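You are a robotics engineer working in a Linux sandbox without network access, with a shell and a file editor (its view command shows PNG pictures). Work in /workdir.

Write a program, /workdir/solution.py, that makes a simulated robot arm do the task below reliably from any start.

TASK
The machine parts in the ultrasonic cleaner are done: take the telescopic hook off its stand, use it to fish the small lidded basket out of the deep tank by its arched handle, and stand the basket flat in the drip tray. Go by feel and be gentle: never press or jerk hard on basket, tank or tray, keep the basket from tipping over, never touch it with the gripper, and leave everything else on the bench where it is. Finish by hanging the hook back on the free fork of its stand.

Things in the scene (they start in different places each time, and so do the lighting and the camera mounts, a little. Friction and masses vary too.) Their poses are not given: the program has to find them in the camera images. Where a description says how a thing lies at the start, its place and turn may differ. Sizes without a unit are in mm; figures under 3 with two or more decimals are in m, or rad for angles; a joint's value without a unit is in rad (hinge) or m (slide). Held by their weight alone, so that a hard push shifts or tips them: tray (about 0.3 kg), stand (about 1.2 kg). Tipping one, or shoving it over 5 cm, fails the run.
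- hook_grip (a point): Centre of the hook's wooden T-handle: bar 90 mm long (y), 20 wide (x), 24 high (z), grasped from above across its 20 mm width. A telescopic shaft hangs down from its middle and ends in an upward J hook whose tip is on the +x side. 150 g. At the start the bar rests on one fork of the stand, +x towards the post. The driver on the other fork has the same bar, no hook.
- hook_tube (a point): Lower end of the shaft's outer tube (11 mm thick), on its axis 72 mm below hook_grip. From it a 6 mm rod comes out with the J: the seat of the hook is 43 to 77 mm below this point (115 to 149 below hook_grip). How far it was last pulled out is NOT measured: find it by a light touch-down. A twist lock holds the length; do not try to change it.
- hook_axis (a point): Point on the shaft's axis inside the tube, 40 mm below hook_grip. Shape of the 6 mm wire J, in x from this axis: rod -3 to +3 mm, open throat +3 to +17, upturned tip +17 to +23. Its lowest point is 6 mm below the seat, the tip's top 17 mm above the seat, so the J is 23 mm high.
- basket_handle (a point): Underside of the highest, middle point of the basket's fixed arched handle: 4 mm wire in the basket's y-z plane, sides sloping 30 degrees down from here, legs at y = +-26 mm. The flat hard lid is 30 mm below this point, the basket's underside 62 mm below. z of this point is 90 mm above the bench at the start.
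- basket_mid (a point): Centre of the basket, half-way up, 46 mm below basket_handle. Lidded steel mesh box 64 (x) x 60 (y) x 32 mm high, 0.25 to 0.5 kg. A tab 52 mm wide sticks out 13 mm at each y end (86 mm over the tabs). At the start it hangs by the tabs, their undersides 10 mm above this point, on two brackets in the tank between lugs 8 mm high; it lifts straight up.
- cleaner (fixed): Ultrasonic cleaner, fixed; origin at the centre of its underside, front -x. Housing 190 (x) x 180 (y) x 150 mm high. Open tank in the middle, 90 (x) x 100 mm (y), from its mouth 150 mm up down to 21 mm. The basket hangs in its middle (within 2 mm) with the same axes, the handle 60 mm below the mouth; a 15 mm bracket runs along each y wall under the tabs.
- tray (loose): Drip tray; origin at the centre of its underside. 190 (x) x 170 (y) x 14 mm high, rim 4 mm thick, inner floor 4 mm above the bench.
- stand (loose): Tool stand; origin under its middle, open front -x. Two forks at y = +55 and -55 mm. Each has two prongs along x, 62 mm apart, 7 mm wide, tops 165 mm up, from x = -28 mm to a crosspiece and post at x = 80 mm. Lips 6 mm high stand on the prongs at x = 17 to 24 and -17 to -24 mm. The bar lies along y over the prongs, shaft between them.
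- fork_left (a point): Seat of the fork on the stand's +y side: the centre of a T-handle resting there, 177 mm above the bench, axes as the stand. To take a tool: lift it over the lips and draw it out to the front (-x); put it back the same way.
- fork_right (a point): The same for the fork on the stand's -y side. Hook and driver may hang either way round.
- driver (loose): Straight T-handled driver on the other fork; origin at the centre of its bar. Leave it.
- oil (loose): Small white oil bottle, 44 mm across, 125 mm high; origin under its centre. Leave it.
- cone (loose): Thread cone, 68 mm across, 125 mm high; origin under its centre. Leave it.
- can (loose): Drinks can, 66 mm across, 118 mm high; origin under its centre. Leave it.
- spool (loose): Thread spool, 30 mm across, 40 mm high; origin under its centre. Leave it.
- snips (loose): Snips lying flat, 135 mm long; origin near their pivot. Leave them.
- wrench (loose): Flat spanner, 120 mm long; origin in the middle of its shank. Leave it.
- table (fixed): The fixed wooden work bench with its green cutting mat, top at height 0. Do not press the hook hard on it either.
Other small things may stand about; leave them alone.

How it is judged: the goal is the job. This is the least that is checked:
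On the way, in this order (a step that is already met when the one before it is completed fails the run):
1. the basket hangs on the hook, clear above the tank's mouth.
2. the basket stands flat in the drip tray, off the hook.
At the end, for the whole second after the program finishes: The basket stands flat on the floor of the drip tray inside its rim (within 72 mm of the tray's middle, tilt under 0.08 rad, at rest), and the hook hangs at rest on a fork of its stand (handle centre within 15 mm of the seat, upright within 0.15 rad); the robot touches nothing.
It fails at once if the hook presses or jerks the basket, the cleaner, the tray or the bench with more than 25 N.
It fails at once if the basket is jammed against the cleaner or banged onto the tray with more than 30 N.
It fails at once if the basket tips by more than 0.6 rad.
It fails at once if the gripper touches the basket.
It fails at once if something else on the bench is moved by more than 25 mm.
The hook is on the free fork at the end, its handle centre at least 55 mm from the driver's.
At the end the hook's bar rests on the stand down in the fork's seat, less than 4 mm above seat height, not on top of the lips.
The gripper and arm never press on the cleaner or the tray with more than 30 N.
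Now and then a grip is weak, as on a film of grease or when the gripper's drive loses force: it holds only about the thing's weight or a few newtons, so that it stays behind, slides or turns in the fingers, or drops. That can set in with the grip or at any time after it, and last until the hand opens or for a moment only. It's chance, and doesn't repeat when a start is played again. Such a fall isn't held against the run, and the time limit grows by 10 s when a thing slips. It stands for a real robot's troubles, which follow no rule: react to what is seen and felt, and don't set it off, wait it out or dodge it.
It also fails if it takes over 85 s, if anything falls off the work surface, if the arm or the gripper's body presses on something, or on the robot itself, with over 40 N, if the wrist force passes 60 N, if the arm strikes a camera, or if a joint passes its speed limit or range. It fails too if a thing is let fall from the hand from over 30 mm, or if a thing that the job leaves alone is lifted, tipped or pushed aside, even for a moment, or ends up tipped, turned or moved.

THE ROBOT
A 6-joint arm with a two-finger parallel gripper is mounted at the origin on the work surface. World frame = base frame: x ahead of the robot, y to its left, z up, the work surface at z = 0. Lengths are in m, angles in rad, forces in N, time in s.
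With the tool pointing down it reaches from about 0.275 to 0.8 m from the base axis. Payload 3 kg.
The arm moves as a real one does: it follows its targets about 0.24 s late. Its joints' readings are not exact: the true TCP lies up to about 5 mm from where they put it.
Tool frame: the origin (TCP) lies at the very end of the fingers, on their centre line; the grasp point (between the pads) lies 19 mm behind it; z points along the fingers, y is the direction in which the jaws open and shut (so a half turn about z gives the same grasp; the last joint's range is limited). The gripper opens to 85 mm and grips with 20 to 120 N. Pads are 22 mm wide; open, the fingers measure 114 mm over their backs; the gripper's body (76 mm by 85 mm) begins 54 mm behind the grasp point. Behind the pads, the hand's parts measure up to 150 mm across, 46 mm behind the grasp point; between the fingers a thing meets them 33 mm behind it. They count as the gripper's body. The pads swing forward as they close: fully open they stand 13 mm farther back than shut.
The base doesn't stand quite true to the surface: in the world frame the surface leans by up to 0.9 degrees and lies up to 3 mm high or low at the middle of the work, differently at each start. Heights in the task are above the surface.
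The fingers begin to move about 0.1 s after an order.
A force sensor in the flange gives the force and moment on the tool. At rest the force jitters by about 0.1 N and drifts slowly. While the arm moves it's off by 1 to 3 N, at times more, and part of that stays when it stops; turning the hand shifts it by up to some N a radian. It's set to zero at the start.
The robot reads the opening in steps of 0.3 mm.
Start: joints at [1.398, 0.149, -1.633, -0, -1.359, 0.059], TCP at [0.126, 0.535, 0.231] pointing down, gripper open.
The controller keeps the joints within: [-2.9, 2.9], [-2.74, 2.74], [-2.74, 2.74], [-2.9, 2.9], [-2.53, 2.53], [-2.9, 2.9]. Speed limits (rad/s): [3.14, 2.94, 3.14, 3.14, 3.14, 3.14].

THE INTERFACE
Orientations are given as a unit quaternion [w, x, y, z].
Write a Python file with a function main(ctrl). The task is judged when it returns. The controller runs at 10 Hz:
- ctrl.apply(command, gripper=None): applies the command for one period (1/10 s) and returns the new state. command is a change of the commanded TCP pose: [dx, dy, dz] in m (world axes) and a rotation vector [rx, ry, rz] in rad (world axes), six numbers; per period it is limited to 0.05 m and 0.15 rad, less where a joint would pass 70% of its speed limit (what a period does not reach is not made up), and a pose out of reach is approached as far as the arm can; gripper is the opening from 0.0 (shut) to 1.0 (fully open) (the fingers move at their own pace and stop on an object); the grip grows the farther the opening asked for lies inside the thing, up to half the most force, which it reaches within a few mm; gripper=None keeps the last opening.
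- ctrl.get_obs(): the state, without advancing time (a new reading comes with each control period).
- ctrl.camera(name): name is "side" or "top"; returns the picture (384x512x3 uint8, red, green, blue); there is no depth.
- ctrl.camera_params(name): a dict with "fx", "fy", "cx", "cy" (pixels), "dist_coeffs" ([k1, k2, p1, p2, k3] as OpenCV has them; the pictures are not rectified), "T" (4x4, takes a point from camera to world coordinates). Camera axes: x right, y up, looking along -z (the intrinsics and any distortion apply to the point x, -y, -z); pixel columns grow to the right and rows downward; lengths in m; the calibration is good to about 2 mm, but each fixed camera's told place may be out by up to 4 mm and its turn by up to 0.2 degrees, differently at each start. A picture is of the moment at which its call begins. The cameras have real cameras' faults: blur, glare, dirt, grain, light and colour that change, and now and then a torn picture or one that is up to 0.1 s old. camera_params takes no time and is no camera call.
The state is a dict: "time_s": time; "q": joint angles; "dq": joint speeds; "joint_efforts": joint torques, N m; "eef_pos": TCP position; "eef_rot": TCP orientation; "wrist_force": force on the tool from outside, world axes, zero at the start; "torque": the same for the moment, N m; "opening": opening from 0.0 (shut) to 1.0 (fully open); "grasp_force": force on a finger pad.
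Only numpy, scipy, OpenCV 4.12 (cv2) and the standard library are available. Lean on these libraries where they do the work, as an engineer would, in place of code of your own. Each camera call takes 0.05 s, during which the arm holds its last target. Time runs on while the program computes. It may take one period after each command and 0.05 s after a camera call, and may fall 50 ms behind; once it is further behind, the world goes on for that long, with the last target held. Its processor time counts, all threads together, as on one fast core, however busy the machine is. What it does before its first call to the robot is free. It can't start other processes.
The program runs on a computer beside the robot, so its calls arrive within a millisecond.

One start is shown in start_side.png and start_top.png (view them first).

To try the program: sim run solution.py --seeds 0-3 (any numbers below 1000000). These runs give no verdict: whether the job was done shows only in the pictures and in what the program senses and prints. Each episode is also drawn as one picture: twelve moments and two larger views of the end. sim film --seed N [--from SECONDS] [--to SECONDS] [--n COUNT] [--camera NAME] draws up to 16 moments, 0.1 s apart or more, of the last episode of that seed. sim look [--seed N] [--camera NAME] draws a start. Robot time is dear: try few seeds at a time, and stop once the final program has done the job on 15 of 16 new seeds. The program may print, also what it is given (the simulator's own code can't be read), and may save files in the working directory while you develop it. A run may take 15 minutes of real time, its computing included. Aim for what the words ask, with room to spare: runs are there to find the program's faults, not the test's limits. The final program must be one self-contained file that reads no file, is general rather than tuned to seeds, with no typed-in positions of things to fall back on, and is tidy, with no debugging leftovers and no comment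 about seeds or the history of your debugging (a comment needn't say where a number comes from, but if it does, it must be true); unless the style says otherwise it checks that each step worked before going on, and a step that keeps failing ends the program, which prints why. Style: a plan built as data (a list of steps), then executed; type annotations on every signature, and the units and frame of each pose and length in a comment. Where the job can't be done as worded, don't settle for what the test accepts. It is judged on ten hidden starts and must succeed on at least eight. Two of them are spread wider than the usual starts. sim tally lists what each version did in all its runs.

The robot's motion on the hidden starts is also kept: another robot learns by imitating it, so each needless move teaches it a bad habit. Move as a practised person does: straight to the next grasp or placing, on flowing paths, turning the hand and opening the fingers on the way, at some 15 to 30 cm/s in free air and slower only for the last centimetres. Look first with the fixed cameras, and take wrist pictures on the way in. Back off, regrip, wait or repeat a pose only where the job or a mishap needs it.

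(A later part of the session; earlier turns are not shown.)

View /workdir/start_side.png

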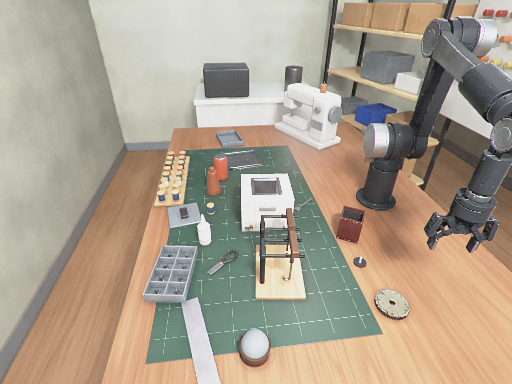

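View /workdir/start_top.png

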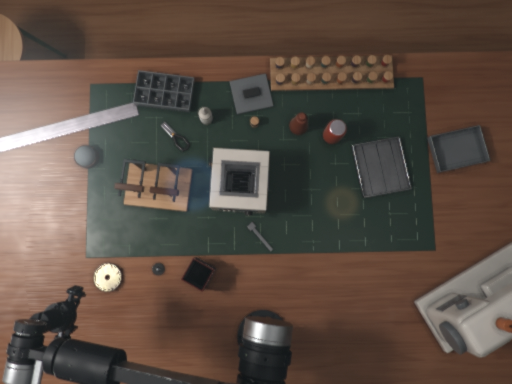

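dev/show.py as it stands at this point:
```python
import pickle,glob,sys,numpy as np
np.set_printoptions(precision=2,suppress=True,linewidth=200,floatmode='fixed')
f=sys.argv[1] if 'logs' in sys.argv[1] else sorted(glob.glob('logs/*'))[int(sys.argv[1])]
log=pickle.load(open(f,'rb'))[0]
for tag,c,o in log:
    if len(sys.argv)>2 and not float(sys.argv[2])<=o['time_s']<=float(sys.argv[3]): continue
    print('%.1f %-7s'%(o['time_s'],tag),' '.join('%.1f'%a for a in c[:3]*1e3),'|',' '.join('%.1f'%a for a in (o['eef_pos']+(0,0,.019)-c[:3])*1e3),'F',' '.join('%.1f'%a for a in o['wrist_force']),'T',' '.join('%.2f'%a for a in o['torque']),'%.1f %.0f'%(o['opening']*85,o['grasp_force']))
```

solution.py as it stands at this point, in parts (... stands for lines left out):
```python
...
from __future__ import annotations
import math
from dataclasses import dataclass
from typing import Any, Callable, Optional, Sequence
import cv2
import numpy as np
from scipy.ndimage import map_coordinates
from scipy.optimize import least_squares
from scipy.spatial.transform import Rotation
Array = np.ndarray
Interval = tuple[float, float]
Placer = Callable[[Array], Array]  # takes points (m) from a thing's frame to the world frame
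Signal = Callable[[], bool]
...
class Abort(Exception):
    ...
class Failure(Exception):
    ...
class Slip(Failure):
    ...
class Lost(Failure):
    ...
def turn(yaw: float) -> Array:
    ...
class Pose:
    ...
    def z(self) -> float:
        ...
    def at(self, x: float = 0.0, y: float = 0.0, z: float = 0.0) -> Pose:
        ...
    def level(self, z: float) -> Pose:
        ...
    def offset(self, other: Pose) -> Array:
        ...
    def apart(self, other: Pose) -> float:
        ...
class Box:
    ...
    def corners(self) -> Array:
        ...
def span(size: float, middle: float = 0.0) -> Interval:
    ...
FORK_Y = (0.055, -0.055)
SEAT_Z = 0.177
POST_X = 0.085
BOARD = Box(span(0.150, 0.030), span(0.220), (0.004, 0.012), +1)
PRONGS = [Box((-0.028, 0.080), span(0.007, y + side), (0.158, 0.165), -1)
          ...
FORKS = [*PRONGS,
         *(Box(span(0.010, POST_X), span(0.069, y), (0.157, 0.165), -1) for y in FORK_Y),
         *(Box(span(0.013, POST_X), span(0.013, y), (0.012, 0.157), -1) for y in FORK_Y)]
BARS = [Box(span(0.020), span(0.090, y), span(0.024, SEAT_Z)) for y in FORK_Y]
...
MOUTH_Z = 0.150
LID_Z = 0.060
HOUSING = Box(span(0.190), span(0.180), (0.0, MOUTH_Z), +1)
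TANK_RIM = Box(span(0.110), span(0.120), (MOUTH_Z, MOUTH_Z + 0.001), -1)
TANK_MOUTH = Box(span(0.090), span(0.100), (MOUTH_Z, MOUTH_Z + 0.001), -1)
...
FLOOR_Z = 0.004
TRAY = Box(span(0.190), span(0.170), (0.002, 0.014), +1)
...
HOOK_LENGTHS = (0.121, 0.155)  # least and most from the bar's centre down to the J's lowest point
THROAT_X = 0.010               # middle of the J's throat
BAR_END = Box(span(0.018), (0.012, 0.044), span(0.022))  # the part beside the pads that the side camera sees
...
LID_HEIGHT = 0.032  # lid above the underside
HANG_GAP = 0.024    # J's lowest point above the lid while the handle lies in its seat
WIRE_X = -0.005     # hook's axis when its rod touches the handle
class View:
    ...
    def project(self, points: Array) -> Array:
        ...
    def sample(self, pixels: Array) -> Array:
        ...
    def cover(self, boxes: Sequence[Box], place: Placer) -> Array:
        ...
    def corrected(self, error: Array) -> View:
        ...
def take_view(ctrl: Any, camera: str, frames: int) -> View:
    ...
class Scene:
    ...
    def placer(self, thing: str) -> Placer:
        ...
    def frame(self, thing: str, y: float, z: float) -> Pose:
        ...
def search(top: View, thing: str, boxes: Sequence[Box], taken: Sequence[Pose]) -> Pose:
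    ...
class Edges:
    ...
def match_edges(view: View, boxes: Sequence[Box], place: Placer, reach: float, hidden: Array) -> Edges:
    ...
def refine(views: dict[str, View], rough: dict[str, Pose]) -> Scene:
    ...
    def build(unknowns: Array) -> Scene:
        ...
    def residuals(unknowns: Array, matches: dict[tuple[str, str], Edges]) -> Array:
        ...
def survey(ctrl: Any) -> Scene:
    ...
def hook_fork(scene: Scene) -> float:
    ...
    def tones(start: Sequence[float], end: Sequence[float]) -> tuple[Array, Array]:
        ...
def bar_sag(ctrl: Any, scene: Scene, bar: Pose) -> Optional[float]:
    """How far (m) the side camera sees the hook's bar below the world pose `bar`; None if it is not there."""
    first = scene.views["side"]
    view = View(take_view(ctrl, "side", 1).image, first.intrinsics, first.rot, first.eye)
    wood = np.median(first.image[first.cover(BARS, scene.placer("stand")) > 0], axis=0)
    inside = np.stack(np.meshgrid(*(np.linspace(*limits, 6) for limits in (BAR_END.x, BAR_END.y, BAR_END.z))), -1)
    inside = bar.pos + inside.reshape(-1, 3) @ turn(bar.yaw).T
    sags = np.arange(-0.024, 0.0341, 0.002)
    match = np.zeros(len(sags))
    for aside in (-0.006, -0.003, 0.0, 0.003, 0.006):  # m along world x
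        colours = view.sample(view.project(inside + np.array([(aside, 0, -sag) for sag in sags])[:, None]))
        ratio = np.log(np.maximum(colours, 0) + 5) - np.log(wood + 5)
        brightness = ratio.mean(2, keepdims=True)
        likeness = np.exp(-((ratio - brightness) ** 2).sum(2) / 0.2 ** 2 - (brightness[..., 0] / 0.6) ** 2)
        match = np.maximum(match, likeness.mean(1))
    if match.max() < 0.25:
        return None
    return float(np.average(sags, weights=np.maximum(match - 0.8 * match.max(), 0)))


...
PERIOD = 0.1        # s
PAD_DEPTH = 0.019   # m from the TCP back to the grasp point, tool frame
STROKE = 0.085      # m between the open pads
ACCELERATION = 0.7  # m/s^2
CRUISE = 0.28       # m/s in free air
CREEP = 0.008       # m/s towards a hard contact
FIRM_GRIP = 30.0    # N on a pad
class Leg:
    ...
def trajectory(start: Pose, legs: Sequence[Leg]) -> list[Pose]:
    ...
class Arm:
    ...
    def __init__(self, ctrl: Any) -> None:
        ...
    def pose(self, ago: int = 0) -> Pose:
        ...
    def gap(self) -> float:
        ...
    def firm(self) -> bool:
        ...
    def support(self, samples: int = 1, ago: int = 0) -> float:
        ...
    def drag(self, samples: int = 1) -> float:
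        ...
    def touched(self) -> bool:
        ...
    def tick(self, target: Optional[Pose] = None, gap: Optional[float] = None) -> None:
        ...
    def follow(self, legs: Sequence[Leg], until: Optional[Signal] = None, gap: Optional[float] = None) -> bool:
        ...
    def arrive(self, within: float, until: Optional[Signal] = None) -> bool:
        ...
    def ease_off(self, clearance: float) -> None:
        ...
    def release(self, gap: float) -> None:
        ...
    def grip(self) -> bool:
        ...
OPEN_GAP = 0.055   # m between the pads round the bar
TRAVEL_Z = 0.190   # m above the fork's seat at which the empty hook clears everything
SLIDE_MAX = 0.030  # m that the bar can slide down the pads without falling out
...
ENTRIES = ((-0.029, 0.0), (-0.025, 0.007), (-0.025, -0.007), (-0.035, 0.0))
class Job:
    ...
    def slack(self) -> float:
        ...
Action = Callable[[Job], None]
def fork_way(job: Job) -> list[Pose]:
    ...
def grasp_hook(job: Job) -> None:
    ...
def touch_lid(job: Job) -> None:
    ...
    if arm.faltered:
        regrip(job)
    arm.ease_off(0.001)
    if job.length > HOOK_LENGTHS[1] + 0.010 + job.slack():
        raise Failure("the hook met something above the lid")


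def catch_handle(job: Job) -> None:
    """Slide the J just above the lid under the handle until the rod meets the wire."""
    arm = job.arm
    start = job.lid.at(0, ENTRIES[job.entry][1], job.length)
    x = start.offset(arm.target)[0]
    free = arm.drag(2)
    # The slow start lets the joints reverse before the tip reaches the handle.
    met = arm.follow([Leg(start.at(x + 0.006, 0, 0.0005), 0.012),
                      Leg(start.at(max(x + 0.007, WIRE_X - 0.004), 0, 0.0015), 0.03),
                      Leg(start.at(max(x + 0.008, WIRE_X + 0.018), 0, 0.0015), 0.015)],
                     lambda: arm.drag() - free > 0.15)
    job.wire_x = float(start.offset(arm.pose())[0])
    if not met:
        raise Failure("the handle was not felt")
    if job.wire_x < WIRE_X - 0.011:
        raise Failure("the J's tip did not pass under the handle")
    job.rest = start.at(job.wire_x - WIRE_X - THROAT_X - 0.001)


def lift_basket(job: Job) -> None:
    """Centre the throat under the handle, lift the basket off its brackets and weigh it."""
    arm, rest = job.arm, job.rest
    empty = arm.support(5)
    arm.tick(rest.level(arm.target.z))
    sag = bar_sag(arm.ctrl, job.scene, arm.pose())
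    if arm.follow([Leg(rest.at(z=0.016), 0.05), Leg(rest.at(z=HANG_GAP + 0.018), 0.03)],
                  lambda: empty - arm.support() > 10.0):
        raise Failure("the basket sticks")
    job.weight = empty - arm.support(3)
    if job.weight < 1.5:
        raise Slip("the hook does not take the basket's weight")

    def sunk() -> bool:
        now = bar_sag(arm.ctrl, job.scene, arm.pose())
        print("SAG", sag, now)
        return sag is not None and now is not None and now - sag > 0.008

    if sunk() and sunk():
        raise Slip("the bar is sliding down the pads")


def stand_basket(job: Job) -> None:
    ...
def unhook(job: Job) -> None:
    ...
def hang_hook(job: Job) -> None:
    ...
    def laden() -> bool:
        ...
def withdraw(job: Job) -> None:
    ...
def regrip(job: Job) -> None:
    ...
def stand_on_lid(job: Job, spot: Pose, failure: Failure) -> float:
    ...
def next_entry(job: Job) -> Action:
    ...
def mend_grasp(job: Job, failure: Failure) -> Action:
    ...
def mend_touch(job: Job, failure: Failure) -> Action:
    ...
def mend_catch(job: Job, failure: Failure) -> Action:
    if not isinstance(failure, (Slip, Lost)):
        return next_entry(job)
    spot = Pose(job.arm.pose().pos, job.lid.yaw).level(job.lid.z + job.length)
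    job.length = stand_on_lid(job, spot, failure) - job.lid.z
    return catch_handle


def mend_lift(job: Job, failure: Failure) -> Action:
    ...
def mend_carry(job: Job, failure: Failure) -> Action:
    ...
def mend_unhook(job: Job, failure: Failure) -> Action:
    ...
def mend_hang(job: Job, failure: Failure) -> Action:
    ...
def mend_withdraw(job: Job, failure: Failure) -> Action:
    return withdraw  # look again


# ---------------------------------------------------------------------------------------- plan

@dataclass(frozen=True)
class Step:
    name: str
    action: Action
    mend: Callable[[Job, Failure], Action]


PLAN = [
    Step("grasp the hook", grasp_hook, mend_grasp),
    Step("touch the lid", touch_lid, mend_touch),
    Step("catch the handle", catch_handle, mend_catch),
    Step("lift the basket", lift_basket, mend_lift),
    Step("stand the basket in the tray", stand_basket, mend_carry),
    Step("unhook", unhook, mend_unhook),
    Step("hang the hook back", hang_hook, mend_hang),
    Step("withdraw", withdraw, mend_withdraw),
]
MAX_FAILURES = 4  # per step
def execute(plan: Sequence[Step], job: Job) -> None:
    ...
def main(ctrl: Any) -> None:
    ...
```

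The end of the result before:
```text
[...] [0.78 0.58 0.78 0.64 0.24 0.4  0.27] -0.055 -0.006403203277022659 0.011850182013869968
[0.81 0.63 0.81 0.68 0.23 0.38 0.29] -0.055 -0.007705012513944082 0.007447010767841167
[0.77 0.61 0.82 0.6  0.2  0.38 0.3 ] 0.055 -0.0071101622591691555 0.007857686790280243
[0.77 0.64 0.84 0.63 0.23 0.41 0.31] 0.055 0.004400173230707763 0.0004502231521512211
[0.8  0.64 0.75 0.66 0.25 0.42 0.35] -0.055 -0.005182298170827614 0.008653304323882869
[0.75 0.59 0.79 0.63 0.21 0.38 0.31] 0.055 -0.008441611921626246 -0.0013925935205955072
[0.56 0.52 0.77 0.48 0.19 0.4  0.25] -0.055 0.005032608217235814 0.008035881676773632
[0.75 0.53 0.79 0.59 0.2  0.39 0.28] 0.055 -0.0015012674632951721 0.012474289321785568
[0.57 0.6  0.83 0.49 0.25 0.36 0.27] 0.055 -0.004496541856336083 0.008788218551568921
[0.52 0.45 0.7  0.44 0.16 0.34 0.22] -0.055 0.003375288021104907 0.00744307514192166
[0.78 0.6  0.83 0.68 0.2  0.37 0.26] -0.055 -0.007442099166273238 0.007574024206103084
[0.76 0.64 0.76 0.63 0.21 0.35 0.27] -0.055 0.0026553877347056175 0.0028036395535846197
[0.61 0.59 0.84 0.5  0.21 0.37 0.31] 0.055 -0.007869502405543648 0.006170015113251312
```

```bash
cd /workdir; python3 - <<'E'
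s=open('solution.py').read()
s=s.replace("return float(np.average(sags, weights=np.maximum(match - 0.8 * match.max(), 0)))","return float(sags[match > 0.75 * match.max()].max()) - 0.004  # the lower edge is the one that stands free")
open('solution.py','w').write(s)
E
cat > dev/sum.py <<'E'
import pickle,glob,sys,numpy as np
for f in sorted(glob.glob('logs/*'))[-int(sys.argv[1]):]:
    log=pickle.load(open(f,'rb'))[0]
    T=[t for t,c,o in log];z=np.array([o['eef_pos'][2] for t,c,o in log])*1e3;F=np.array([o['wrist_force'][2] for t,c,o in log]);P=np.array([o['eef_pos'][:2] for t,c,o in log])*1e3
    q=np.array([o['q'] for t,c,o in log])
    print(f,'q6 %.2f %.2f q3 %.2f'%(q[:,5].min(),q[:,5].max(),q[:,2].max()))
    try:
        i=T.index('catch_hand');j=T.index('lift_baske');k=i-10+np.argmin(z[i-10:i]);d=np.linalg.norm(P[i:j]-P[k],axis=1)
        print('  slide',' '.join('%.0f:%.1f'%a for a in zip(d,z[i:j]-z[k]) if a[0]<20),'| F',F[k-1:i].round(),F[i:j].max().round(1))
        i=T.index('unhook');j=T.index('hang_hook');d=np.linalg.norm(P[i+7:j]-P[i],axis=1)
        print('  unhook',' '.join('%.0f:%.1f'%a for a in zip(d,z[i+7:j]-(z[i-1]+z[i-2])/2+24)),'| F',F[i:j].max().round(1),'T',np.ptp([o['torque'] for t,c,o in log[i:j]],axis=0).round(2),'laden %.1f'%max(F[j-5:j].mean()-F[n-7:n+1].mean() for n in range(j,j+20)))
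    except ValueError: pass
E
cat solution.py dev/wrap.py > t1.py; sim run t1.py --seeds 14-19 | grep -v drawn;python3 dev/sum.py 6
```

```text
seed 14: stopped at 27.22 s: the force at the wrist passed 60 N (27.22 s, 0.53 s of it while the program computed)
  peaks (forces smoothed over 0.04 s; joint_speed as a share of its limit): {'wrist_N': 63.8, 'joint_speed': 0.28}
  printed:
    SAG 0.012000000000000035 0.010000000000000033
    logs/1799216744205304838.pkl
seed 15: stopped at 24.83 s: the force at the wrist passed 60 N (24.83 s, 0.55 s of it while the program computed)
  peaks (forces smoothed over 0.04 s; joint_speed as a share of its limit): {'wrist_N': 61.08, 'joint_speed': 0.25}
  printed:
    SAG 0.00600000000000003 0.012000000000000035
    logs/1799216741431244809.pkl
seed 16: stopped at 26.27 s: the force at the wrist passed 60 N (26.27 s, 0.38 s of it while the program computed)
  peaks (forces smoothed over 0.04 s; joint_speed as a share of its limit): {'wrist_N': 60.65, 'joint_speed': 0.34}
  printed:
    SAG 0.00600000000000003 0.004000000000000028
    logs/1799216749747654600.pkl
seed 17: stopped at 27.87 s: the force at the wrist passed 60 N (27.87 s, 0.6 s of it while the program computed)
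  peaks (forces smoothed over 0.04 s; joint_speed as a share of its limit): {'wrist_N': 60.45, 'joint_speed': 0.22}
  printed:
    touch the lid: the grip has gone weak
    SAG 0.008000000000000031 0.008000000000000031
    logs/1799216767733177413.pkl
seed 18: stopped at 27.39 s: the force at the wrist passed 60 N (27.39 s, 0.48 s of it while the program computed)
  peaks (forces smoothed over 0.04 s; joint_speed as a share of its limit): {'wrist_N': 63.36, 'joint_speed': 0.22}
  printed:
    SAG 0.014000000000000037 0.010000000000000033
    logs/1799216857112077722.pkl
seed 19: ran (32.25 s, 0.9 s of it while the program computed)
  peaks (forces smoothed over 0.04 s; joint_speed as a share of its limit): {'wrist_N': 28.31, 'joint_speed': 0.32}
  printed:
    SAG 0.012000000000000035 0.00600000000000003
    hang the hook back: the bar stops too high all along the fork
    END 0.00600000000000003
    Done: the basket stands in the tray and the hook hangs on its fork.
    logs/1799216877592926448.pkl
6 run
logs/1799215984153902185.pkl q6 -1.98 0.06 q3 -1.27
logs/1799216005889740164.pkl q6 -2.09 0.06 q3 -1.32
logs/1799216026698929059.pkl q6 -1.78 0.06 q3 -1.22
logs/1799216027480145546.pkl q6 -1.48 0.06 q3 -1.23
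logs/1799216027987833572.pkl q6 -2.31 0.06 q3 -1.47
logs/1799216877592926448.pkl q6 -1.26 0.06 q3 -1.22
  slide 2:2.9 0:2.8 1:2.8 1:2.9 2:2.9 3:2.4 5:2.0 7:1.7 10:1.6 12:1.7 15:1.8 18:2.0 20:2.0 | F [ 7. 10. 10. -2. -2. -2.] -1.1
  unhook 1:28.2 1:28.1 1:27.7 1:27.0 3:26.9 4:26.8 6:26.3 8:25.7 11:25.3 15:25.1 18:25.0 22:25.1 | F -1.0 T [0.13 0.22 0.05] laden 1.0
```

```bash
cd /workdir; ls -la logs | tail -8; python3 dev/show.py logs/1799216877592926448.pkl 17.5 33 | awk '$2!="hang_hook" || $5<260'; sim film --seed 15 --from 23.5 --to 24.9 --n 8
```

```text
-rw-r--r-- 1 agent agent 3689096 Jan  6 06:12 1799215979806015243.pkl
-rw-r--r-- 1 agent agent 3705620 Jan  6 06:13 1799215981255694747.pkl
-rw-r--r-- 1 agent agent 3708488 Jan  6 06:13 1799215984153902185.pkl
-rw-r--r-- 1 agent agent 3710204 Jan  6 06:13 1799216005889740164.pkl
-rw-r--r-- 1 agent agent 3692534 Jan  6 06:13 1799216026698929059.pkl
-rw-r--r-- 1 agent agent 3685112 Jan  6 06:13 1799216027480145546.pkl
-rw-r--r-- 1 agent agent 3699353 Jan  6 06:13 1799216027987833572.pkl
-rw-r--r-- 1 agent agent 5483724 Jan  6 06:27 1799216877592926448.pkl
17.6 stand_bask 506.6 -362.2 363.1 | -5.8 35.6 25.2 F 0.5 -0.9 -5.7 T -0.07 -0.10 -0.01 19.0 59
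17.6 stand_bask 507.7 -367.5 343.3 | -5.4 25.7 36.1 F 0.9 0.0 -5.9 T -0.03 -0.01 -0.01 19.0 59
17.8 stand_bask 507.8 -368.3 326.6 | -1.8 13.5 40.0 F 0.6 -0.1 -5.4 T -0.01 0.10 -0.01 19.0 59
17.9 stand_bask 507.8 -368.3 311.6 | 0.9 5.3 40.7 F 0.6 -0.9 -6.0 T -0.03 0.03 -0.00 19.0 59
17.9 stand_bask 507.8 -368.3 296.7 | 0.8 2.3 37.9 F 0.8 -1.3 -5.4 T -0.06 -0.10 0.01 19.0 59
18.1 stand_bask 507.8 -368.3 281.8 | 0.5 1.2 36.0 F 1.3 1.0 -5.9 T -0.02 -0.08 -0.01 19.0 59
18.1 stand_bask 507.8 -368.3 266.8 | 0.4 0.8 35.4 F 1.2 0.3 -5.8 T 0.10 0.10 0.01 19.0 59
18.2 stand_bask 507.8 -368.3 251.9 | 0.4 0.6 35.1 F -0.4 0.0 -5.7 T 0.13 0.13 0.01 19.0 59
18.4 stand_bask 507.8 -368.3 236.9 | 0.5 0.3 34.9 F 0.6 -0.2 -5.3 T 0.04 -0.05 0.00 19.0 59
18.4 stand_bask 507.8 -368.3 222.1 | 0.6 0.1 34.6 F 1.4 -0.2 -5.5 T -0.04 -0.10 -0.00 19.0 59
18.6 stand_bask 507.8 -368.3 211.9 | 0.5 0.1 29.7 F 0.2 -0.1 -5.1 T 0.02 -0.00 0.00 19.0 59
18.6 stand_bask 507.8 -368.3 208.2 | 0.1 0.3 19.8 F 1.5 0.2 -6.2 T 0.11 0.11 0.00 19.0 59
18.8 stand_bask 507.8 -368.3 208.2 | -0.1 0.4 9.9 F 0.3 0.5 -6.0 T 0.09 0.05 -0.01 19.0 59
18.9 stand_bask 507.8 -368.3 207.2 | 0.1 0.3 5.6 F 1.1 0.2 -5.5 T -0.02 -0.05 0.00 19.0 59
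18.9 stand_bask 507.8 -368.3 205.2 | 0.3 0.1 5.4 F 0.2 -0.1 -5.3 T -0.03 -0.05 0.00 19.0 59
19.1 stand_bask 507.8 -368.3 203.2 | 0.3 0.1 5.6 F 1.1 0.5 -5.0 T 0.07 0.06 -0.01 19.0 59
19.1 stand_bask 507.8 -368.3 201.2 | 0.1 0.3 5.4 F 0.6 -0.3 -5.5 T 0.14 0.08 0.02 19.0 59
19.2 stand_bask 507.8 -368.3 199.2 | 0.1 0.2 5.2 F 1.0 0.6 -5.7 T 0.05 0.01 -0.00 19.0 59
19.4 stand_bask 507.8 -368.3 197.2 | 0.2 0.2 5.2 F 0.7 0.3 -4.9 T -0.04 -0.05 -0.01 19.0 59
19.4 stand_bask 507.8 -368.3 195.2 | 0.2 0.2 5.2 F 0.2 0.4 -5.1 T 0.00 -0.02 -0.00 19.0 59
19.6 stand_bask 507.8 -368.3 193.2 | 0.0 0.3 5.1 F 0.8 0.9 -4.4 T 0.22 0.07 0.00 19.0 59
19.6 stand_bask 507.8 -368.3 191.2 | 0.3 0.1 5.5 F 0.6 0.1 -1.5 T -0.01 -0.00 0.01 19.0 59
19.8 unhook  507.8 -368.3 189.2 | 0.4 0.1 5.6 F 0.8 -0.3 -1.1 T -0.01 -0.01 -0.01 19.0 59
19.9 unhook  508.2 -368.2 204.8 | -0.2 0.1 -12.1 F 0.6 -0.4 -1.8 T 0.00 -0.02 0.00 19.0 59
19.9 unhook  508.2 -368.2 205.8 | -0.2 0.2 -13.1 F 1.2 -0.7 -1.0 T -0.04 -0.06 0.00 19.0 59
20.1 unhook  508.2 -368.2 205.8 | -2.3 1.5 -12.1 F 0.3 -0.0 -2.6 T 0.02 0.01 0.00 19.0 59
20.1 unhook  508.2 -368.2 206.8 | -1.9 1.2 -9.8 F 2.2 0.3 -2.6 T -0.07 -0.19 0.00 19.0 59
20.2 unhook  508.2 -368.2 197.8 | -1.1 0.8 2.7 F 1.1 0.4 -5.4 T 0.02 0.01 -0.00 19.0 59
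20.4 unhook  508.2 -368.2 197.8 | -1.0 0.7 3.8 F 0.3 0.0 -5.3 T 0.04 -0.01 -0.02 19.0 59
20.4 unhook  507.5 -367.5 198.3 | -0.2 -0.1 3.4 F 0.6 0.5 -6.0 T 0.05 -0.01 -0.01 19.0 59
20.6 unhook  506.8 -366.7 198.8 | 2.0 -1.8 2.8 F 0.8 0.5 -6.5 T 0.04 -0.01 -0.01 19.0 59
20.6 unhook  506.0 -366.0 199.3 | 2.6 -2.5 1.9 F 0.5 0.2 -5.9 T 0.03 -0.01 0.01 19.0 59
20.8 unhook  505.3 -365.2 199.8 | 2.0 -2.4 0.7 F 1.3 -0.2 -5.7 T 0.02 -0.02 -0.00 19.0 59
20.9 unhook  503.9 -363.5 199.1 | 2.1 -3.3 1.3 F 0.5 0.2 -5.4 T 0.05 0.01 0.00 19.0 59
20.9 unhook  502.4 -361.7 198.3 | 2.3 -4.3 2.0 F 0.9 0.5 -5.2 T 0.06 0.03 0.00 19.0 59
21.1 unhook  500.7 -359.5 197.8 | 2.3 -5.7 2.0 F 0.9 -0.4 -5.3 T 0.06 0.00 -0.00 19.0 59
21.1 unhook  498.2 -356.4 197.8 | 3.0 -7.6 1.4 F 1.7 -0.4 -4.9 T 0.01 -0.12 -0.00 19.0 59
21.2 unhook  495.6 -353.4 197.8 | 3.4 -8.6 0.9 F 0.8 0.3 -6.1 T -0.01 0.02 -0.01 19.0 59
21.4 unhook  493.1 -350.3 197.8 | 4.2 -8.2 0.7 F 1.0 -0.6 -5.3 T 0.05 0.02 0.00 19.0 59
21.4 unhook  490.6 -347.2 197.8 | 4.9 -7.7 0.7 F 0.6 -1.1 -5.4 T 0.05 -0.07 0.01 19.0 59
21.6 unhook  488.8 -345.0 197.8 | 4.6 -6.4 0.7 F 0.4 -0.2 -5.6 T 0.04 0.00 0.02 19.0 59
21.6 hang_hook 488.8 -345.0 201.5 | 2.4 -3.4 -2.9 F 0.9 -0.4 -6.1 T 0.06 0.01 0.01 19.0 59
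21.8 hang_hook 488.8 -345.0 211.6 | 1.3 -1.7 -11.9 F 0.9 -0.3 -6.5 T 0.12 0.04 0.01 19.0 59
21.9 hang_hook 488.8 -345.0 228.7 | 1.3 -1.3 -25.6 F 1.9 -0.3 -6.5 T 0.01 -0.07 -0.01 19.0 59
21.9 hang_hook 488.8 -345.0 248.5 | -2.1 1.1 -39.1 F 0.9 -0.7 -7.6 T 0.04 -0.03 0.02 19.0 59
25.9 hang_hook 353.6 400.9 252.6 | -18.5 -3.5 50.8 F -2.2 0.0 -0.9 T -0.18 0.39 0.01 19.0 60
26.1 hang_hook 361.2 403.3 235.7 | -21.5 -1.5 47.6 F -6.5 6.3 4.1 T 1.68 1.87 0.12 19.0 61
26.1 hang_hook 362.8 403.8 223.2 | -15.3 1.5 42.0 F 0.2 -5.0 13.8 T -1.37 -0.32 -0.02 19.0 62
26.2 hang_hook 362.8 403.8 213.3 | -9.0 3.9 36.5 F -1.7 -5.5 2.2 T -1.51 0.32 -0.00 19.0 61
26.4 hang_hook 362.8 403.8 207.2 | -5.7 3.8 27.4 F -5.3 -6.2 11.4 T -1.26 1.17 0.02 19.0 62
26.4 hang_hook 362.8 403.8 202.2 | -4.1 3.3 20.9 F -6.3 -2.1 4.6 T -0.24 1.35 -0.02 19.0 61
26.6 hang_hook 362.8 403.8 197.3 | -2.9 4.4 18.2 F -7.1 1.5 7.0 T 0.36 1.46 -0.01 19.0 61
26.6 hang_hook 362.8 403.8 192.3 | -2.5 4.9 17.2 F -7.3 1.7 6.5 T 0.51 1.44 -0.01 19.0 61
26.8 hang_hook 362.8 403.8 187.4 | -2.4 5.2 16.6 F -6.7 2.9 6.8 T 0.56 1.37 -0.00 19.0 61
26.9 hang_hook 362.8 403.8 184.2 | -2.3 5.5 15.2 F -12.2 4.4 20.9 T 1.11 2.61 -0.01 19.0 63
26.9 hang_hook 362.8 403.8 183.7 | -2.1 5.9 12.5 F -5.4 -1.1 3.5 T -0.18 0.95 -0.02 19.0 61
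27.1 hang_hook 362.8 403.8 182.9 | -2.5 5.3 8.4 F -7.1 1.4 5.5 T 0.43 1.25 -0.00 19.0 61
27.1 hang_hook 362.8 403.8 182.1 | -2.6 5.2 6.9 F -7.9 1.9 5.0 T 0.47 1.28 -0.03 19.0 61
27.2 hang_hook 362.8 403.8 181.3 | -2.6 5.2 6.5 F -7.9 2.0 5.1 T 0.48 1.36 -0.02 19.0 61
27.4 hang_hook 362.8 403.8 180.5 | -2.5 5.3 6.5 F -7.4 2.1 5.2 T 0.40 1.20 -0.02 19.0 61
27.4 hang_hook 362.8 403.8 179.7 | -2.5 5.3 6.4 F -6.6 2.3 5.4 T 0.44 1.21 -0.00 19.0 61
27.6 hang_hook 362.8 403.8 178.9 | -2.5 5.3 6.4 F -6.6 2.6 4.7 T 0.46 1.19 0.00 19.0 61
27.6 hang_hook 362.8 403.8 178.1 | -2.5 5.4 6.4 F -7.0 2.6 5.1 T 0.47 1.20 -0.01 19.0 61
27.8 hang_hook 362.8 403.8 177.3 | -2.4 5.4 6.5 F -7.5 2.0 8.6 T 0.41 1.29 -0.02 19.0 61
27.9 hang_hook 360.4 409.1 193.8 | 0.1 0.2 -10.2 F -7.4 1.5 10.0 T 0.37 1.36 -0.01 19.0 61
27.9 hang_hook 360.4 409.1 194.8 | 0.0 0.1 -11.1 F -5.5 4.0 6.7 T 0.75 0.94 -0.04 19.0 61
28.1 hang_hook 360.4 409.1 194.8 | -0.7 -0.9 -9.6 F -2.3 2.2 -8.5 T 0.23 0.17 -0.08 19.0 59
28.1 hang_hook 360.4 409.1 186.8 | -0.9 -1.3 1.2 F -2.8 0.8 -5.9 T 0.10 0.42 -0.01 19.0 59
28.2 hang_hook 360.4 409.1 186.8 | -0.6 -0.8 2.4 F -3.5 0.2 -4.6 T -0.03 0.36 -0.03 19.0 59
28.4 hang_hook 359.4 407.0 186.8 | 0.4 1.3 2.4 F -3.4 0.1 -4.6 T -0.04 0.39 -0.02 19.0 59
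28.4 hang_hook 358.2 404.3 186.8 | 1.7 4.1 2.3 F -3.7 -0.7 -4.7 T -0.19 0.51 -0.03 19.0 60
28.6 hang_hook 357.1 402.0 186.7 | 3.2 6.9 2.1 F -2.5 0.4 -1.0 T 0.05 0.38 -0.03 19.0 60
28.6 hang_hook 360.3 408.9 198.9 | -1.2 -1.5 -10.5 F -0.9 2.0 -2.2 T 0.33 0.06 -0.03 19.0 60
28.8 hang_hook 360.3 408.9 199.9 | -1.5 -1.8 -10.2 F -0.9 1.1 -5.0 T 0.18 0.09 -0.01 19.0 60
28.9 hang_hook 360.3 408.9 191.9 | -2.2 -2.7 0.1 F -2.3 2.1 -4.4 T 0.17 0.21 -0.02 19.0 60
28.9 hang_hook 360.3 408.9 191.9 | -1.0 -1.3 3.1 F -1.9 -0.2 -3.8 T -0.12 0.25 -0.01 19.0 60
29.1 hang_hook 362.5 408.0 191.9 | -3.0 -0.1 3.5 F -2.3 -1.3 -4.6 T -0.16 0.26 0.01 19.0 60
29.1 hang_hook 365.2 407.0 191.9 | -5.5 1.2 3.7 F -2.4 -1.1 -4.2 T -0.24 0.35 -0.00 19.0 60
29.2 hang_hook 368.0 405.9 191.9 | -7.7 2.9 3.2 F -4.4 -1.0 0.1 T -0.30 0.76 -0.01 19.0 60
29.4 hang_hook 360.3 408.8 205.1 | 1.9 0.0 -10.5 F -5.4 1.7 -0.0 T 0.27 1.02 -0.01 19.0 60
29.4 hang_hook 360.3 408.8 206.1 | 3.0 0.8 -10.3 F -1.9 0.6 -6.0 T -0.04 0.28 0.00 19.0 59
29.6 hang_hook 360.3 408.8 198.1 | 2.3 -0.2 -0.5 F -2.2 1.5 -5.0 T 0.12 0.26 -0.01 19.0 59
29.6 hang_hook 360.3 408.8 198.1 | 2.1 -0.4 1.1 F -1.9 1.4 -4.9 T 0.08 0.28 -0.01 19.0 59
29.8 hang_hook 361.3 406.7 198.1 | 1.1 1.7 2.0 F -2.2 0.5 -4.6 T 0.01 0.30 -0.01 19.0 59
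29.9 hang_hook 362.7 404.1 198.1 | -0.1 4.4 2.8 F -2.1 0.5 -4.6 T -0.05 0.30 -0.00 19.0 59
29.9 hang_hook 362.8 403.8 197.5 | -0.6 4.3 3.7 F -1.6 1.1 -3.4 T 0.18 0.22 -0.01 19.0 60
30.1 hang_hook 362.8 403.8 196.7 | -1.0 3.9 3.8 F -1.7 2.4 0.1 T 0.44 0.26 -0.00 19.0 60
30.1 hang_hook 361.8 407.7 202.5 | -0.4 -0.4 -2.8 F -1.3 2.9 0.4 T 0.61 0.29 0.00 19.0 60
30.2 hang_hook 361.8 407.7 202.5 | -0.4 -0.6 -3.0 F -0.2 0.5 -0.6 T 0.01 0.05 0.00 32.2 0
30.4 withdraw 361.8 407.7 205.6 | -0.5 -0.7 -6.0 F 0.3 0.8 -0.6 T 0.02 -0.01 0.00 47.2 0
30.4 withdraw 361.8 407.7 214.7 | -1.3 -1.7 -14.3 F -0.5 0.1 -0.9 T -0.01 0.01 -0.01 55.1 0
30.6 withdraw 361.8 407.7 228.4 | -0.9 -1.2 -23.3 F -0.3 0.1 -1.4 T 0.02 -0.01 -0.01 55.1 0
30.6 withdraw 361.8 407.7 242.0 | -0.3 -0.5 -27.7 F -0.3 0.2 -1.2 T 0.01 0.02 -0.00 55.1 0
30.8 withdraw 361.8 407.7 251.1 | 0.4 -0.2 -24.6 F -0.4 0.2 -1.3 T 0.01 0.00 0.00 55.1 0
30.9 withdraw 361.8 407.7 254.2 | 0.8 0.2 -15.8 F 1.1 -0.2 -0.6 T 0.02 -0.01 0.01 55.1 0
picture: /workdir/pics/part_1_15.png
```

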